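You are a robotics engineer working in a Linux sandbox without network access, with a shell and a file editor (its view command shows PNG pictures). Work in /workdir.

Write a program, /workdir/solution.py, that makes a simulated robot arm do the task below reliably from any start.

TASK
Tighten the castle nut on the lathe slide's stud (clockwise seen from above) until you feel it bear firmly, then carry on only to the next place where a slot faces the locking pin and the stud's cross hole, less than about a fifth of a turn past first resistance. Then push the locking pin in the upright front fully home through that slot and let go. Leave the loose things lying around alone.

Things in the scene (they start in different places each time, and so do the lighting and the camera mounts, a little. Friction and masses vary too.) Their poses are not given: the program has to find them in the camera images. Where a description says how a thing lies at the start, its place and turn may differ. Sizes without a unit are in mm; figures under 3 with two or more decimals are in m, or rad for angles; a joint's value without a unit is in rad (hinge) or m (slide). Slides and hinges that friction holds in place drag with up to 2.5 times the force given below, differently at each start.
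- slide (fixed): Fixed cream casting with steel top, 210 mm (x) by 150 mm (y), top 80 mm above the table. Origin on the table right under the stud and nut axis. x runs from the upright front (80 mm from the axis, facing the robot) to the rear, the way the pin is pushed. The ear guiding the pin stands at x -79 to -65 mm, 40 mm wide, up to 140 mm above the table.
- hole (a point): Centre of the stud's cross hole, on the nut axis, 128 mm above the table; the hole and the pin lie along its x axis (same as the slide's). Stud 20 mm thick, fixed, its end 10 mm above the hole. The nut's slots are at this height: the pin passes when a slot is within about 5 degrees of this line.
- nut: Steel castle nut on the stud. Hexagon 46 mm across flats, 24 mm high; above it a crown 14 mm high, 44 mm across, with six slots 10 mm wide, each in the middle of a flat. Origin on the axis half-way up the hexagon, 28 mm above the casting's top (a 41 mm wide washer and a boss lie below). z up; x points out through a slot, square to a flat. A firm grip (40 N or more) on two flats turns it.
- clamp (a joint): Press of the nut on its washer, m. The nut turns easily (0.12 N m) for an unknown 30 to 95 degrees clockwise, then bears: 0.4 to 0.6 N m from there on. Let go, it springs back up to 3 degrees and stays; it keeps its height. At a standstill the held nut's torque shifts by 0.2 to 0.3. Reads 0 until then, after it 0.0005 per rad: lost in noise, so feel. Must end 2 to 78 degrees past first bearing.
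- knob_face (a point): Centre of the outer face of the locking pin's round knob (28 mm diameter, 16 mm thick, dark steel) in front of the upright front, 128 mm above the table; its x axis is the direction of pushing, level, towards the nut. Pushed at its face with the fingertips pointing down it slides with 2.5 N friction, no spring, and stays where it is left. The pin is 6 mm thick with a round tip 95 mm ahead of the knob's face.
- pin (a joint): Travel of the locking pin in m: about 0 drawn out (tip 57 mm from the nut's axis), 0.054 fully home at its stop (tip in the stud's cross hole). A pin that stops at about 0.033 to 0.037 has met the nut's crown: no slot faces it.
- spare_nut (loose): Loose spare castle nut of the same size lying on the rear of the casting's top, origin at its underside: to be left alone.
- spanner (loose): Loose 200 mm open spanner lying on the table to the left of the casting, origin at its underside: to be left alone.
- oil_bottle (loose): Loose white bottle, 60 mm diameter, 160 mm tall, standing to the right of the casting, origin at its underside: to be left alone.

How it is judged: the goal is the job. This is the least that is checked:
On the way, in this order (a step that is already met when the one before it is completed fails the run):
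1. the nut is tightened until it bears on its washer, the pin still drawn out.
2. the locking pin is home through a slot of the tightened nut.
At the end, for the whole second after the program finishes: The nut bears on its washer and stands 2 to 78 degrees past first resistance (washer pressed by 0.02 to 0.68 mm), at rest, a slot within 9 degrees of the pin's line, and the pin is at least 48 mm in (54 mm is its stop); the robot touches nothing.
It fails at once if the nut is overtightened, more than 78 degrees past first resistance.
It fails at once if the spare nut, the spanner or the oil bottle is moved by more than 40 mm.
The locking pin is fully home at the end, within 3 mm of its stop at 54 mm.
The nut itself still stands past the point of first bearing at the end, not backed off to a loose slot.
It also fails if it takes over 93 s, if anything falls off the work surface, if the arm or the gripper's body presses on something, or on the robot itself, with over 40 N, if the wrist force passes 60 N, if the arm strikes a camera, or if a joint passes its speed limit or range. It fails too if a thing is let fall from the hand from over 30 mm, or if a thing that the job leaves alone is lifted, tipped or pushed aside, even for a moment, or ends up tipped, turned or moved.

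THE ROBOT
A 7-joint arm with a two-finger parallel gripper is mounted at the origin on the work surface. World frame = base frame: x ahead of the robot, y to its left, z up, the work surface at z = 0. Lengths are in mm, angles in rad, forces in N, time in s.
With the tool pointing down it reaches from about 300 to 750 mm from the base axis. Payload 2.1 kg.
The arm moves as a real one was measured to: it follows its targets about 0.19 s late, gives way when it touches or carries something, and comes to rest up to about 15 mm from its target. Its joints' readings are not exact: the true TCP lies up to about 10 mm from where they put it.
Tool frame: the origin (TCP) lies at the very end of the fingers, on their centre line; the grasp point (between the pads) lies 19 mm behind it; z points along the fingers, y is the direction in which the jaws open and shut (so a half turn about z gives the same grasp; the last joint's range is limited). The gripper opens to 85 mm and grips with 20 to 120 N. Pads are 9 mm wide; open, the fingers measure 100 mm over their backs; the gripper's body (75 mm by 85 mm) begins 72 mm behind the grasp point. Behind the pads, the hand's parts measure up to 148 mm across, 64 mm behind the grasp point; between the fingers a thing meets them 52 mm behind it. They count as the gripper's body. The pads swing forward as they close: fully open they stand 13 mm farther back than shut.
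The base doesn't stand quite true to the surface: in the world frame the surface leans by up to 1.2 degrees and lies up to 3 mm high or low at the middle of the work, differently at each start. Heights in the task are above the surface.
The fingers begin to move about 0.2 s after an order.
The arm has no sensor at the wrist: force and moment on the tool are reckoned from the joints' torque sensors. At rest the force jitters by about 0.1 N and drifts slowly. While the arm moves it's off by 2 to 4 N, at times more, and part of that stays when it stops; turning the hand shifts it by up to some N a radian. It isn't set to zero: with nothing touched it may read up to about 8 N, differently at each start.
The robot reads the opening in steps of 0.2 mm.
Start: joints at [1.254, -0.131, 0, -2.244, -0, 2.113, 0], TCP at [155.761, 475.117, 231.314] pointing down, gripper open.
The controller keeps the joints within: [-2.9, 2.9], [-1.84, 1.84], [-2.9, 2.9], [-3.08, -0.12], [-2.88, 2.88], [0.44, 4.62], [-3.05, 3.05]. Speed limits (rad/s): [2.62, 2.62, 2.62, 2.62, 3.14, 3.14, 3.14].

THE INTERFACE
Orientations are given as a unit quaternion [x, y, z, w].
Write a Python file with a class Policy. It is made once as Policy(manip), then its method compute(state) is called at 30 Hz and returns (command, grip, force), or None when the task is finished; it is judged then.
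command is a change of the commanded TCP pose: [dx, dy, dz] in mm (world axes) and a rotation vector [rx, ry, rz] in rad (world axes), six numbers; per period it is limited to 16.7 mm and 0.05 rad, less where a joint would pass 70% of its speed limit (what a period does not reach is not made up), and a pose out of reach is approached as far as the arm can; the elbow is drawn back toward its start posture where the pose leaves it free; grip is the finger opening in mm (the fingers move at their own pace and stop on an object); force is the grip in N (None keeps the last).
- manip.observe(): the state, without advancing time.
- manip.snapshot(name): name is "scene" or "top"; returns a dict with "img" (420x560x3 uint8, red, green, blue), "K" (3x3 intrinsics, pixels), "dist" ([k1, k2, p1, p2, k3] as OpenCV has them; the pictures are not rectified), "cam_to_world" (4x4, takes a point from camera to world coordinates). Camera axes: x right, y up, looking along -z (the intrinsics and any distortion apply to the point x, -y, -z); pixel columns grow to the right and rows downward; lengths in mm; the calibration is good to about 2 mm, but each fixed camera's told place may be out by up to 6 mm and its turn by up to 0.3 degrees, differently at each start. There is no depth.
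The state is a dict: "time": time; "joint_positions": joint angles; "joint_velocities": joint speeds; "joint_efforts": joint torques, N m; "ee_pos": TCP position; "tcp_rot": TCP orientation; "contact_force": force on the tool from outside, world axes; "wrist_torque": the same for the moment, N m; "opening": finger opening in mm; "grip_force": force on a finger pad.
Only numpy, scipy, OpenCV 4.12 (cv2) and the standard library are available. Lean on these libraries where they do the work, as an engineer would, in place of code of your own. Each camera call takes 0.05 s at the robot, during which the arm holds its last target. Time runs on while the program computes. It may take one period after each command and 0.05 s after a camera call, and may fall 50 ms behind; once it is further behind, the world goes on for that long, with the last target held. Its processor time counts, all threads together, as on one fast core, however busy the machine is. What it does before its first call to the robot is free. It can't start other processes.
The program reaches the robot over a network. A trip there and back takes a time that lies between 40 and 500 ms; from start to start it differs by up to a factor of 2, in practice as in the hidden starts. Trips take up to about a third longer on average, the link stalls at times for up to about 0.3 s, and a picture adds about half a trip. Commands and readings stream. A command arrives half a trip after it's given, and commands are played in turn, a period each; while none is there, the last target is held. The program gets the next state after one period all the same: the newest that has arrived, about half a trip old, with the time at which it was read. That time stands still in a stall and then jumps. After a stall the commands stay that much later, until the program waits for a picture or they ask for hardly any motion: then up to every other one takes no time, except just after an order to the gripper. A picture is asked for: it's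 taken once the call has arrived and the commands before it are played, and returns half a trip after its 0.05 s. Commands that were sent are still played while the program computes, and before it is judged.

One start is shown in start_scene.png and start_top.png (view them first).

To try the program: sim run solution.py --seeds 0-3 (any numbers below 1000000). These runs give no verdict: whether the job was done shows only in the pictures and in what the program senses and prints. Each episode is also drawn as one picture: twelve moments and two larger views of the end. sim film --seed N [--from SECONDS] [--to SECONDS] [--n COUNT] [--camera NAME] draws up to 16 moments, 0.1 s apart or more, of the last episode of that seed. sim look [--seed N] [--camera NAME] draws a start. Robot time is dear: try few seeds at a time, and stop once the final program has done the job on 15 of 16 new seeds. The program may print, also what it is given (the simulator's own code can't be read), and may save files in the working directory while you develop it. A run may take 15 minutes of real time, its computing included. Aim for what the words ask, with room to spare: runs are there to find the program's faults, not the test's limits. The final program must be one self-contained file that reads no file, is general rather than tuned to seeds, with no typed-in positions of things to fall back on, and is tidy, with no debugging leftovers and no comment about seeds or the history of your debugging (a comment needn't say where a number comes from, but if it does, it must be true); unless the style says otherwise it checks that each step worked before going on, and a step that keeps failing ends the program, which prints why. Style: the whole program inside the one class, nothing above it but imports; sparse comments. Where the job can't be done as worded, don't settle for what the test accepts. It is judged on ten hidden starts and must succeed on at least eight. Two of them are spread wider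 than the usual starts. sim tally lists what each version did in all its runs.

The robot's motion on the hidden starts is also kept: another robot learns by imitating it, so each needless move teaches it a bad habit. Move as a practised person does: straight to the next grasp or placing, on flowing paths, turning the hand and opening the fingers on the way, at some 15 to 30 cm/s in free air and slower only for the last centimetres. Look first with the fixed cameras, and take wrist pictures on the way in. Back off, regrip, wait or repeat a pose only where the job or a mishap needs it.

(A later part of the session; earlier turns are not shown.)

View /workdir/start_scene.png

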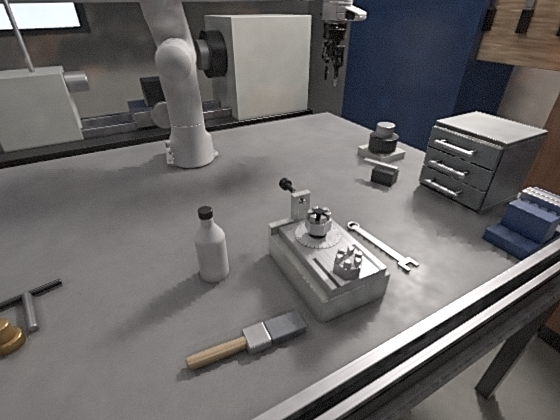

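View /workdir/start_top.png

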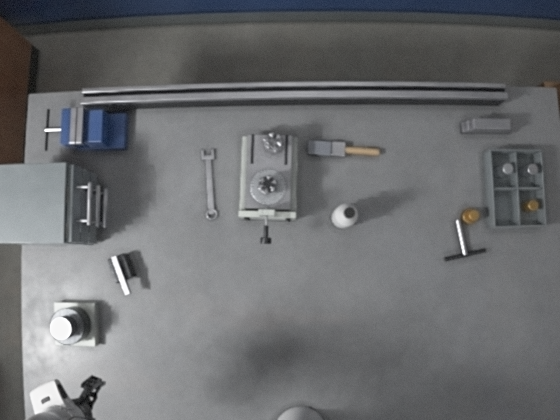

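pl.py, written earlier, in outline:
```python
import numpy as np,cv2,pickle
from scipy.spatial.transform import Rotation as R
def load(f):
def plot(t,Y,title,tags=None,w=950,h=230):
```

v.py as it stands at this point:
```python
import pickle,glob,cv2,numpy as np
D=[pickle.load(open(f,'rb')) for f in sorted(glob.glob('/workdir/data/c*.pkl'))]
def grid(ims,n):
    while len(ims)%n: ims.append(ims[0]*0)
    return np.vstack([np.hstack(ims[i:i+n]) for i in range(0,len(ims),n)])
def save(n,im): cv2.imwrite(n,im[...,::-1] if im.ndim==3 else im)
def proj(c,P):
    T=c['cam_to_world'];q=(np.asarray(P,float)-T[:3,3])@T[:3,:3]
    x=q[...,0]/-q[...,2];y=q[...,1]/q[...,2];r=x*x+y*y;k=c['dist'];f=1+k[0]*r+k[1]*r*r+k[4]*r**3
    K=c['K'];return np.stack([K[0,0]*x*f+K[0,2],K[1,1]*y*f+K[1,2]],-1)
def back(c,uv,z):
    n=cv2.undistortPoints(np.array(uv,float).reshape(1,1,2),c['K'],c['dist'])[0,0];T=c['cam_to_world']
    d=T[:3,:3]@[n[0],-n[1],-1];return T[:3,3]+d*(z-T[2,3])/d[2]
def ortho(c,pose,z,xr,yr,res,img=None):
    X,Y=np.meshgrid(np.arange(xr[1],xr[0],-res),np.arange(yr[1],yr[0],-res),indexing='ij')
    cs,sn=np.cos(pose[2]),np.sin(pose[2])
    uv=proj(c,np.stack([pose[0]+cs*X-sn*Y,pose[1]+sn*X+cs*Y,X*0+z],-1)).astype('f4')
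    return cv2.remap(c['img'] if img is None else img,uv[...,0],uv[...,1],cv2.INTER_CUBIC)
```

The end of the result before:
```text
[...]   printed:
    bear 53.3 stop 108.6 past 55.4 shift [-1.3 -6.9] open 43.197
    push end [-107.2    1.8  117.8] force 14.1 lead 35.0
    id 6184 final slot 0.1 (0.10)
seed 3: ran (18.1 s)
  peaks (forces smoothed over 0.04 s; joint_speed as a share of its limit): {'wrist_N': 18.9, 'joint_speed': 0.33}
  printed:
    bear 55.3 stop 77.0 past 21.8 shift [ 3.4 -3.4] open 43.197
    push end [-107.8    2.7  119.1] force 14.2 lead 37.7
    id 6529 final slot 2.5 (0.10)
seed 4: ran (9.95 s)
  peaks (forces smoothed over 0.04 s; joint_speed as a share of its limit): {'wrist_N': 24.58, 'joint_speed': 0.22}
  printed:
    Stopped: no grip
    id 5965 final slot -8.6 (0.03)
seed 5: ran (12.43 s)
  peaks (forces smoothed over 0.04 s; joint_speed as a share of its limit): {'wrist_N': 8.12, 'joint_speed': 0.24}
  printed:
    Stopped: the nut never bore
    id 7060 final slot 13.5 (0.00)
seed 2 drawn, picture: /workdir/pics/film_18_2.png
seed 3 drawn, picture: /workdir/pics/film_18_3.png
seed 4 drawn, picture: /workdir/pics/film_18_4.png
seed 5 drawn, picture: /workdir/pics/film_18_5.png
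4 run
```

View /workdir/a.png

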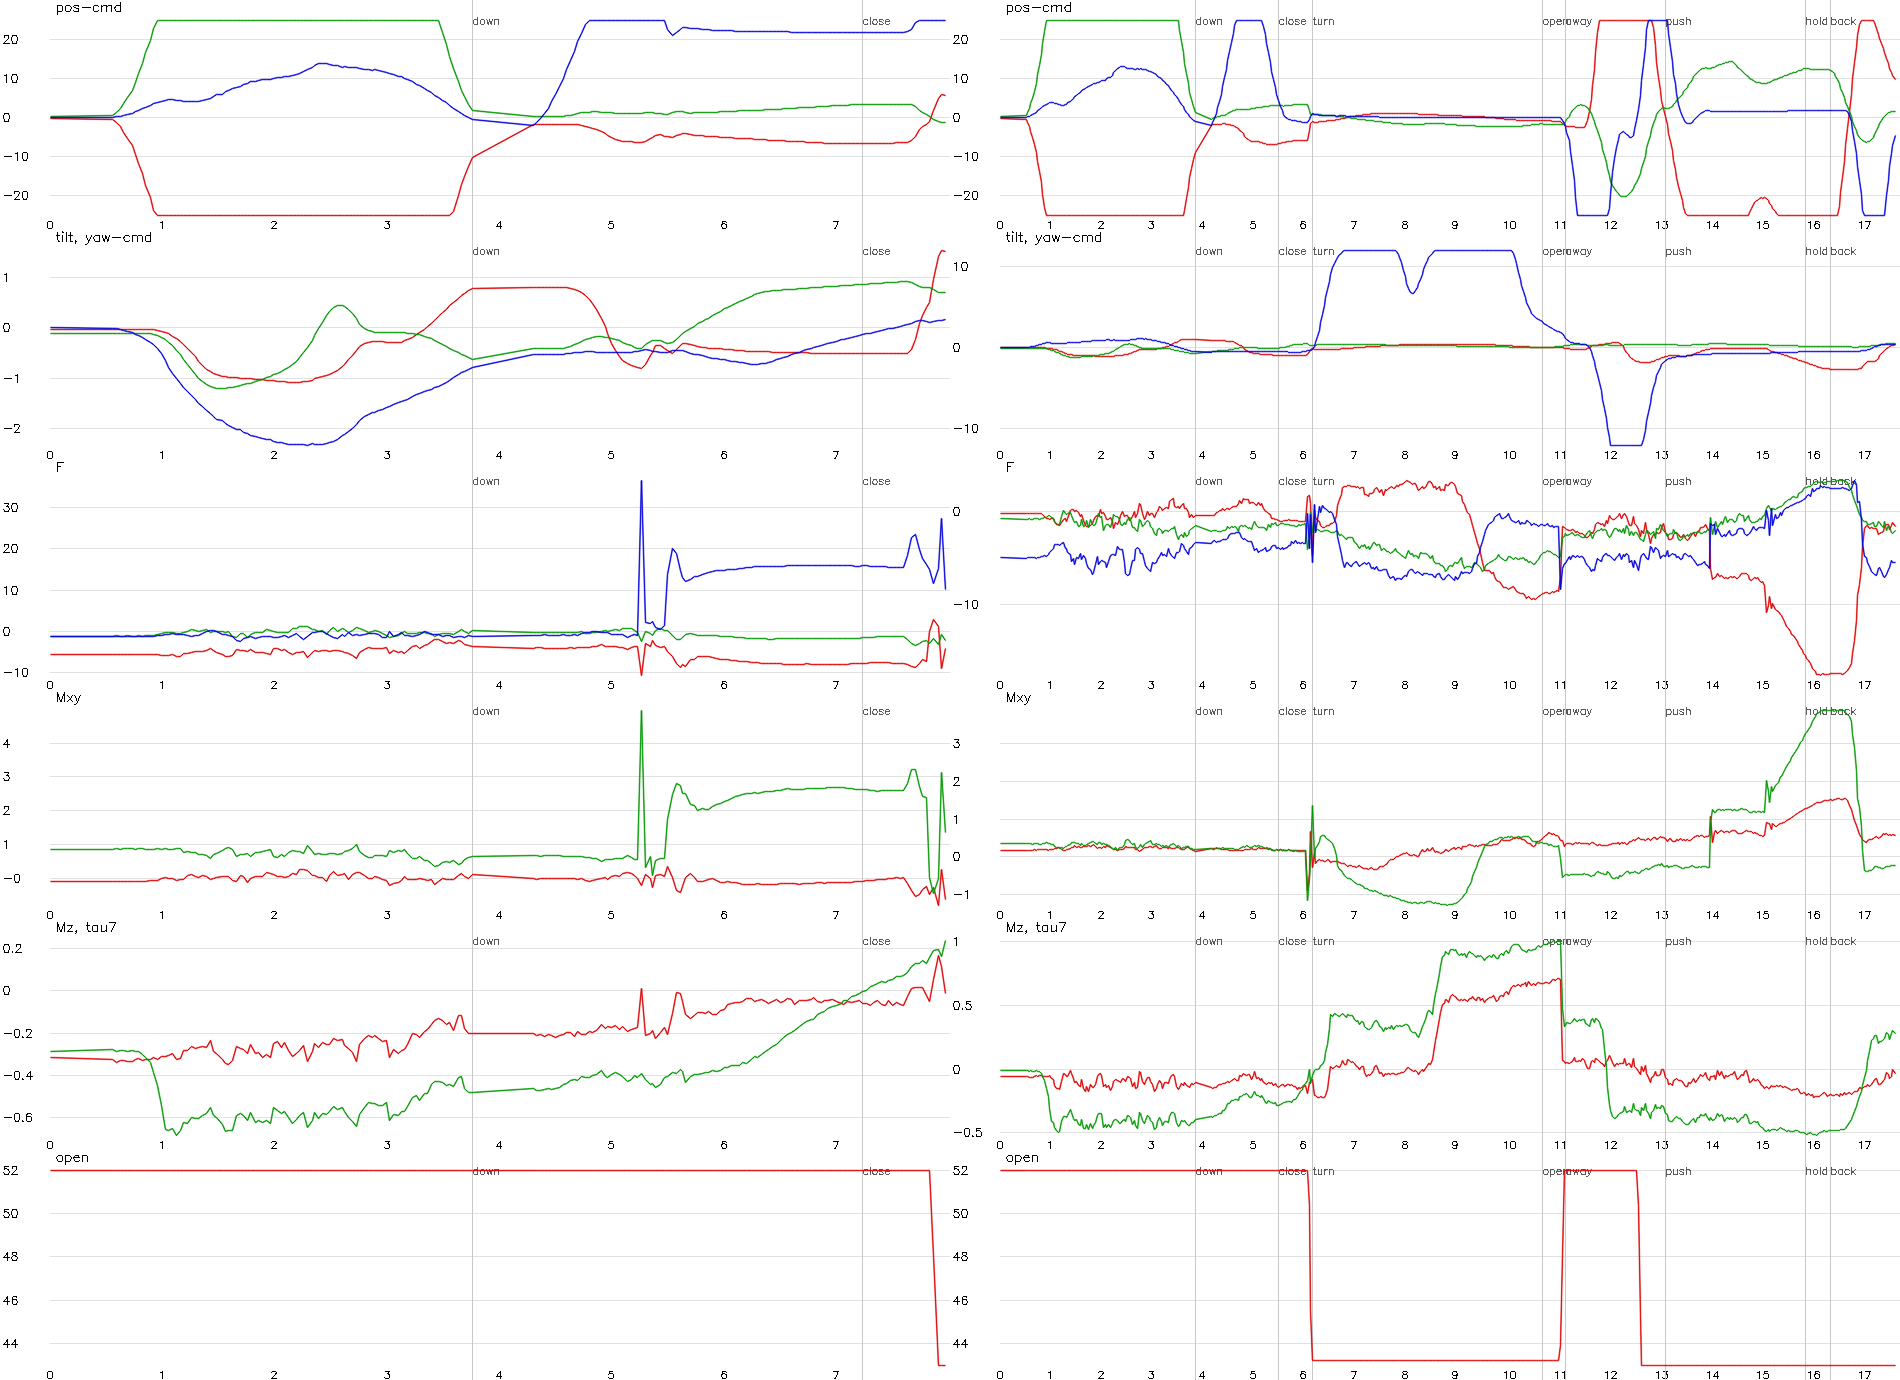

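```bash
cd /workdir; python3 pl.py logs/r7060.pkl logs/r6529.pkl; cat > t6.py <<'E'
from pl import *
import v,glob,sys
ims=[]
for f in sys.argv[1:]:
    A,N=load(f);N={n[0]:n[1:] for n in N};pose=N['shots'][2];print(f,pose,N['see'])
    print((A['ee_pos'][np.isin(A['tag'],['down','close'])][::5]-pose[:3]).round(1).tolist(), np.degrees(A['yaw'][150]-pose[3]))
    for c in (N['hover'][0],N['end'][1]):
        u=v.proj(c,pose[:3]+[0,0,150]).astype(int)
        ims.append(cv2.resize(c['img'][max(u[1]-80,0):u[1]+60,u[0]-50:u[0]+50],(500,700),interpolation=cv2.INTER_CUBIC))
v.save('b.png',v.grid(ims,4))
E
python3 t6.py logs/r5965.pkl logs/r7060.pkl
```

View /workdir/a.png

View /workdir/b.png

```text
logs/r5965.pkl [ 5.94808258e+02  5.13898282e+01  1.42046227e+00 -3.05015882e-01] (array([ 5.96581385e+02,  5.04271072e+01,  0.00000000e+00, -3.05015882e-01]), array([ 5.88600805e+02,  5.49611095e+01,  0.00000000e+00, -2.94544982e-01]), np.float64(0.4581749141216278), np.float64(0.5758345723152161), np.float64(0.0957557675962193), np.float64(0.11938865386898453))
[[-10.2, 1.8, 161.4], [-1.7, 0.3, 159.4], [-1.7, 0.4, 159.3], [-2.2, 1.3, 157.9], [-4.1, 1.3, 151.5], [-5.6, 0.9, 141.2], [-4.5, 0.8, 128.7], [-2.0, 0.5, 124.2], [-1.3, 1.0, 117.6], [-1.3, 0.5, 117.7], [-1.3, 0.5, 117.4], [-1.3, 0.6, 117.1], [-1.3, 0.6, 117.0], [-1.2, 0.7, 117.0], [-1.2, 0.8, 116.9], [-1.2, 0.9, 116.9], [-1.1, 0.9, 116.9], [-1.0, 1.0, 116.9], [-0.8, 1.0, 116.9], [-0.7, 1.0, 116.9], [-0.6, 1.0, 116.9], [3.6, -1.1, 124.0], [11.7, -3.8, 128.7]] 94.83780675571458
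logs/r7060.pkl [ 7.06193060e+02  8.41862945e+01 -9.73651674e-03 -1.54082449e-01] (array([ 7.06012836e+02,  8.39887766e+01,  0.00000000e+00, -1.54082449e-01]), array([ 7.06311935e+02,  8.43286137e+01,  0.00000000e+00, -1.45945235e-01]), np.float64(0.47435685992240906), np.float64(0.6402349472045898), np.float64(0.438472849671089), np.float64(0.14645841873523185))
[[-9.6, -0.7, 160.5], [-1.8, 1.4, 159.8], [-1.9, 2.1, 159.7], [-2.7, 3.4, 156.9], [-5.0, 3.2, 148.4], [-5.6, 2.8, 136.3], [-4.7, 2.6, 121.9], [-4.1, 2.3, 108.4], [-3.2, 1.6, 98.7], [-2.8, 0.6, 94.4], [-2.6, 0.1, 93.9], [0.2, -2.4, 94.9]] 55.45563057569164
```

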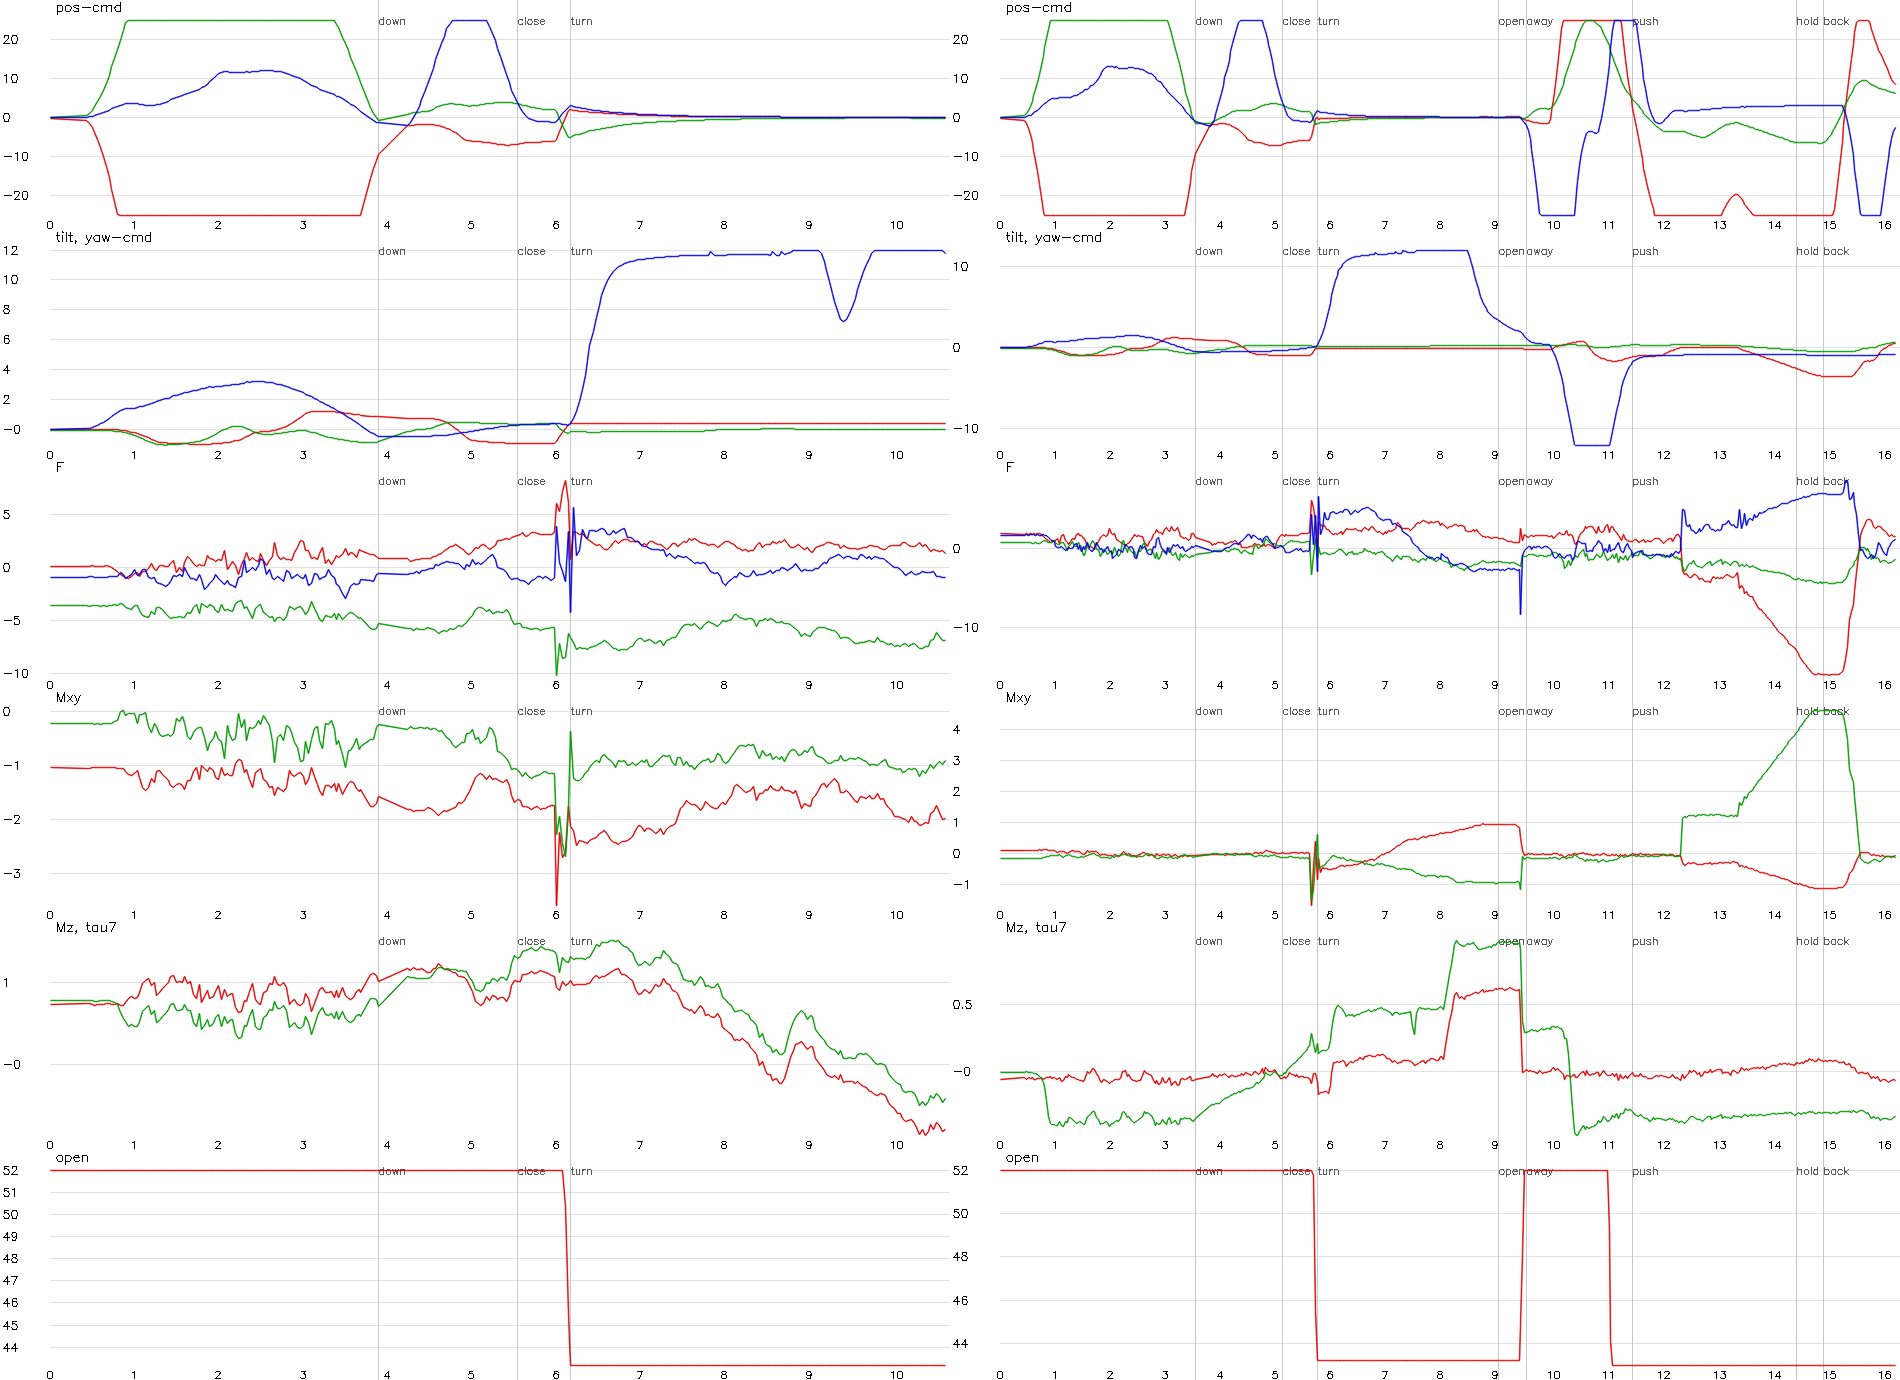

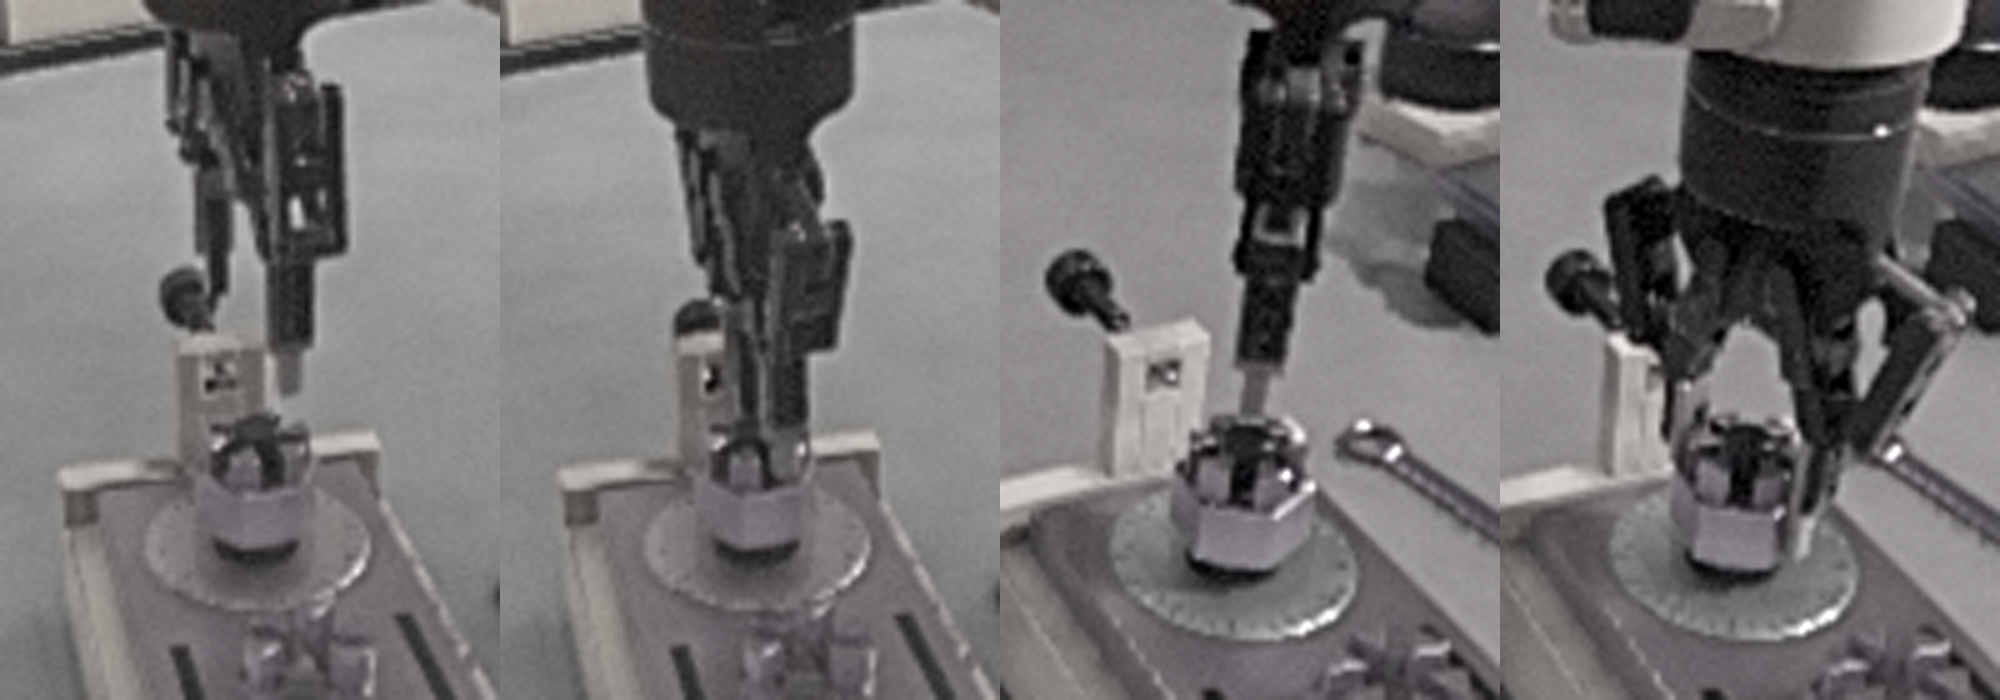

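```bash
cd /workdir; cat > t7.py <<'E'
from pl import *
import glob
np.set_printoptions(precision=3,suppress=True,linewidth=170)
for f in sorted(glob.glob('logs/*.pkl')):
    A,N=load(f);i=np.isin(A['tag'],['go']);W=np.c_[A['contact_force'],A['wrist_torque']]
    print(f,'start',W[0],'q7',A['joint_positions'][i][-1].round(2))
    d=np.diff(W[i],axis=0)[15:];print(' std',d.std(0),'corr Mz',np.corrcoef(d.T)[5], 'sv',np.linalg.svd(d/d.std(0))[1])
    for cols in([0,1,2],[3,4],[0,1,2,3,4]):
        c=np.linalg.lstsq(d[:,cols],d[:,5],rcond=None)[0];print('  ',cols,c,(d[:,5]-d[:,cols]@c).std().round(4))
    e=np.diff(A['joint_efforts'][i],axis=0)[15:];e=np.diff(e,axis=0);print('  eff',e.std(0),np.corrcoef(e.T)[6])
for d in __import__('v').D: print(d['st']['contact_force'],d['st']['wrist_torque'])
E
python3 t7.py
```

```text
logs/e614.pkl start [ 2.524  3.288 -5.408  0.422 -0.667 -0.211] q7 [ 0.32  0.25 -0.43 -1.94  0.11  2.19 -0.44]
 std [0.529 0.528 0.5   0.096 0.093 0.03 ] corr Mz [-0.708 -0.443  0.091 -0.419  0.745  1.   ] sv [15.771 13.493  9.127  4.233  1.299  1.087]
   [0, 1, 2] [-0.04  -0.025  0.003] 0.0168
   [3, 4] [-0.134  0.245] 0.0156
   [0, 1, 2, 3, 4] [ 0.012  0.003  0.    -0.151  0.312] 0.0155
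  eff [0.401 0.388 0.382 0.432 0.157 0.214 0.042] [-0.13  -0.199 -0.132  0.679  0.069  0.898  1.   ]
logs/e630.pkl start [ 0.058 -4.249 -1.425 -0.209  0.053 -0.197] q7 [ 0.44  0.29 -0.38 -1.9   0.11  2.18 -1.08]
 std [0.43  0.428 0.442 0.034 0.03  0.035] corr Mz [-0.708  0.573 -0.099  0.059  0.404  1.   ] sv [16.15  12.821  9.502  3.17   2.283  1.977]
   [0, 1, 2] [-0.061  0.051  0.003] 0.0125
   [3, 4] [1.    1.335] 0.0244
   [0, 1, 2, 3, 4] [-0.056  0.042 -0.003  0.32   0.271] 0.0115
  eff [0.362 0.384 0.358 0.431 0.042 0.151 0.054] [-0.878 -0.117 -0.869  0.174 -0.078  0.159  1.   ]
logs/r5965.pkl start [-5.545 -1.137 -1.29  -0.088  0.853 -0.317] q7 [ 0.5   0.2  -0.41 -2.04  0.09  2.23 -1.31]
 std [0.54  0.473 0.456 0.077 0.081 0.03 ] corr Mz [ 0.911  0.036 -0.173  0.098 -0.929  1.   ] sv [15.489 12.847  8.629  2.217  1.183  0.943]
   [0, 1, 2] [ 0.054  0.016 -0.001] 0.0101
   [3, 4] [ 0.096 -0.362] 0.0085
   [0, 1, 2, 3, 4] [-0.004 -0.011  0.003  0.168 -0.387] 0.0084
  eff [0.358 0.298 0.349 0.396 0.14  0.191 0.042] [ 0.289 -0.074  0.283 -0.515  0.503 -0.777  1.   ]
logs/r6184.pkl start [-0.203 -0.703 -4.938  0.175  0.35  -0.059] q7 [ 0.43  0.26 -0.39 -1.96  0.11  2.22 -1.07]
 std [0.413 0.448 0.502 0.026 0.04  0.036] corr Mz [ 0.486  0.85  -0.07  -0.479  0.27   1.   ] sv [14.367 13.981  9.291  3.812  2.211  1.663]
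   [0, 1, 2] [0.04  0.067 0.   ] 0.0091
   [3, 4] [-1.139  0.634] 0.0228
   [0, 1, 2, 3, 4] [ 0.036  0.066  0.006 -0.015  0.091] 0.0091
  eff [0.327 0.342 0.334 0.347 0.054 0.092 0.051] [-0.63  -0.21  -0.62  -0.327  0.423 -0.364  1.   ]
logs/r6529.pkl start [ 1.891  0.733  1.622  0.101 -0.158 -0.059] q7 [ 0.5   0.41 -0.29 -1.73  0.12  2.14 -0.85]
 std [0.391 0.547 0.477 0.038 0.029 0.022] corr Mz [-0.627  0.68  -0.006  0.627  0.549  1.   ] sv [14.899 11.804  9.203  3.608  2.429  1.923]
   [0, 1, 2] [-0.032  0.025  0.001] 0.01
   [3, 4] [0.364 0.421] 0.0118
   [0, 1, 2, 3, 4] [-0.027  0.025  0.002  0.006  0.074] 0.01
  eff [0.451 0.383 0.44  0.398 0.063 0.145 0.031] [-0.918  0.098 -0.921 -0.164 -0.801 -0.112  1.   ]
logs/r7060.pkl start [ 0.102 -3.631 -0.945 -1.038 -0.217  0.736] q7 [ 0.35  0.54 -0.28 -1.53  0.14  2.06 -0.76]
 std [0.544 0.418 0.489 0.123 0.194 0.086] corr Mz [ 0.278 -0.961  0.133 -0.968 -0.174  1.   ] sv [16.653 13.134  8.906  1.835  1.267  0.846]
   [0, 1, 2] [ 0.014 -0.195  0.001] 0.0226
   [3, 4] [-0.674 -0.037] 0.0206
   [0, 1, 2, 3, 4] [-0.006 -0.063  0.008 -0.462 -0.06 ] 0.02
  eff [0.318 0.354 0.32  0.425 0.28  0.323 0.129] [ 0.67  -0.181  0.659  0.078  0.854  0.201  1.   ]
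[ 0.058 -4.249 -1.425] [-0.209  0.053 -0.197]
[ 2.524  3.288 -5.408] [ 0.422 -0.667 -0.211]
[1.891 0.733 1.622] [ 0.101 -0.158 -0.059]
[-0.203 -0.703 -4.938] [ 0.175  0.35  -0.059]
[ 0.102 -3.631 -0.945] [-1.038 -0.217  0.736]
[-5.545 -1.137 -1.29 ] [-0.088  0.853 -0.317]
[-1.071  4.872  0.413] [0.664 0.12  0.321]
[ 1.122 -3.328  0.183] [-0.378 -0.119  0.04 ]
[-0.441 -0.807  3.408] [-0.181  0.245  0.025]
[-1.607 -0.998 -1.51 ] [ 0.113 -0.175  0.003]
[1.866 6.364 3.705] [-1.193 -0.175  0.898]
[-2.912  2.263 -2.767] [-0.192 -0.064  0.153]
```

```bash
cd /workdir; cat > t8.py <<'E'
from pl import *
import glob,sys
np.set_printoptions(precision=3,suppress=True,linewidth=170)
def lever(A,i):
    rot=R.from_quat(A['tcp_rot']);F=rot.inv().apply(A['contact_force']);M=rot.inv().apply(A['wrist_torque'])
    X=np.stack([np.cross(e,F) for e in np.eye(3)],-1)
    r=np.linalg.lstsq(X[i].reshape(-1,3),M[i].ravel(),rcond=None)[0]
    return r,M-X@r,F,M
if __name__=='__main__':
  rows=[]
  for f in sys.argv[1:]:
    A,N=load(f);i=np.isin(A['tag'],['go']);r,res,F,M=lever(A,i)
    j=np.isin(A['tag'],['away']);print(f,r,res[i].std(0),res[i].mean(0),res[j][15:].std(0),res[j][15:].mean(0))
    k=A['tag']=='turn'
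    if k.sum()<9: continue
    th=np.degrees(A['yaw'][k][0]-A['yaw'][k])
    rw=R.from_quat(A['tcp_rot']).apply(res)
    rows.append(np.hstack([plot(th,np.c_[-M[k,2]+M[k,2][0],-res[k,2]+res[k,2][0]],f+' raw, res',w=620),plot(th,np.c_[rw[k,:2]],'res xy',w=400),plot(th,A['contact_force'][k],'F',w=400),plot(th,np.degrees(A['joint_velocities'][k,6]),'v7',w=500)]))
  cv2.imwrite('a.png',np.vstack(rows))
E
python3 t8.py logs/*.pkl
```

View /workdir/a.png

```text
logs/e614.pkl [ 0.009 -0.049  0.169] [0.036 0.019 0.011] [-0.002 -0.    -0.001] [0.016 0.033 0.016] [ 0.114  0.059 -0.016]
logs/e630.pkl [0.081 0.022 0.028] [0.018 0.028 0.027] [-0.003  0.001  0.002] [0.037 0.018 0.02 ] [0.052 0.054 0.005]
logs/r5965.pkl [-0.046  0.034  0.149] [0.024 0.017 0.01 ] [ 0.002 -0.006  0.001] [nan nan nan] [nan nan nan]
logs/r6184.pkl [-0.013  0.077 -0.014] [0.027 0.033 0.01 ] [0.001 0.001 0.004] [0.048 0.034 0.035] [0.159 0.011 0.02 ]
logs/r6529.pkl [0.038 0.002 0.066] [0.013 0.019 0.012] [-0.002 -0.002  0.001] [0.018 0.025 0.013] [ 0.038  0.038 -0.005]
logs/r7060.pkl [-0.097 -0.191  0.292] [0.072 0.024 0.029] [-0.014 -0.01  -0.001] [nan nan nan] [nan nan nan]
numpy/_core/_methods.py:222: RuntimeWarning: Degrees of freedom <= 0 for slice
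  ret = _var(a, axis=axis, dtype=dtype, out=out, ddof=ddof,
numpy/_core/_methods.py:180: RuntimeWarning: invalid value encountered in divide
  arrmean = um.true_divide(arrmean, div, out=arrmean,
numpy/_core/_methods.py:211: RuntimeWarning: invalid value encountered in divide
  ret = um.true_divide(
/workdir/t8.py:13: RuntimeWarning: Mean of empty slice.
  j=np.isin(A['tag'],['away']);print(f,r,res[i].std(0),res[i].mean(0),res[j][15:].std(0),res[j][15:].mean(0))
numpy/_core/_methods.py:136: RuntimeWarning: invalid value encountered in divide
  ret = um.true_divide(
```

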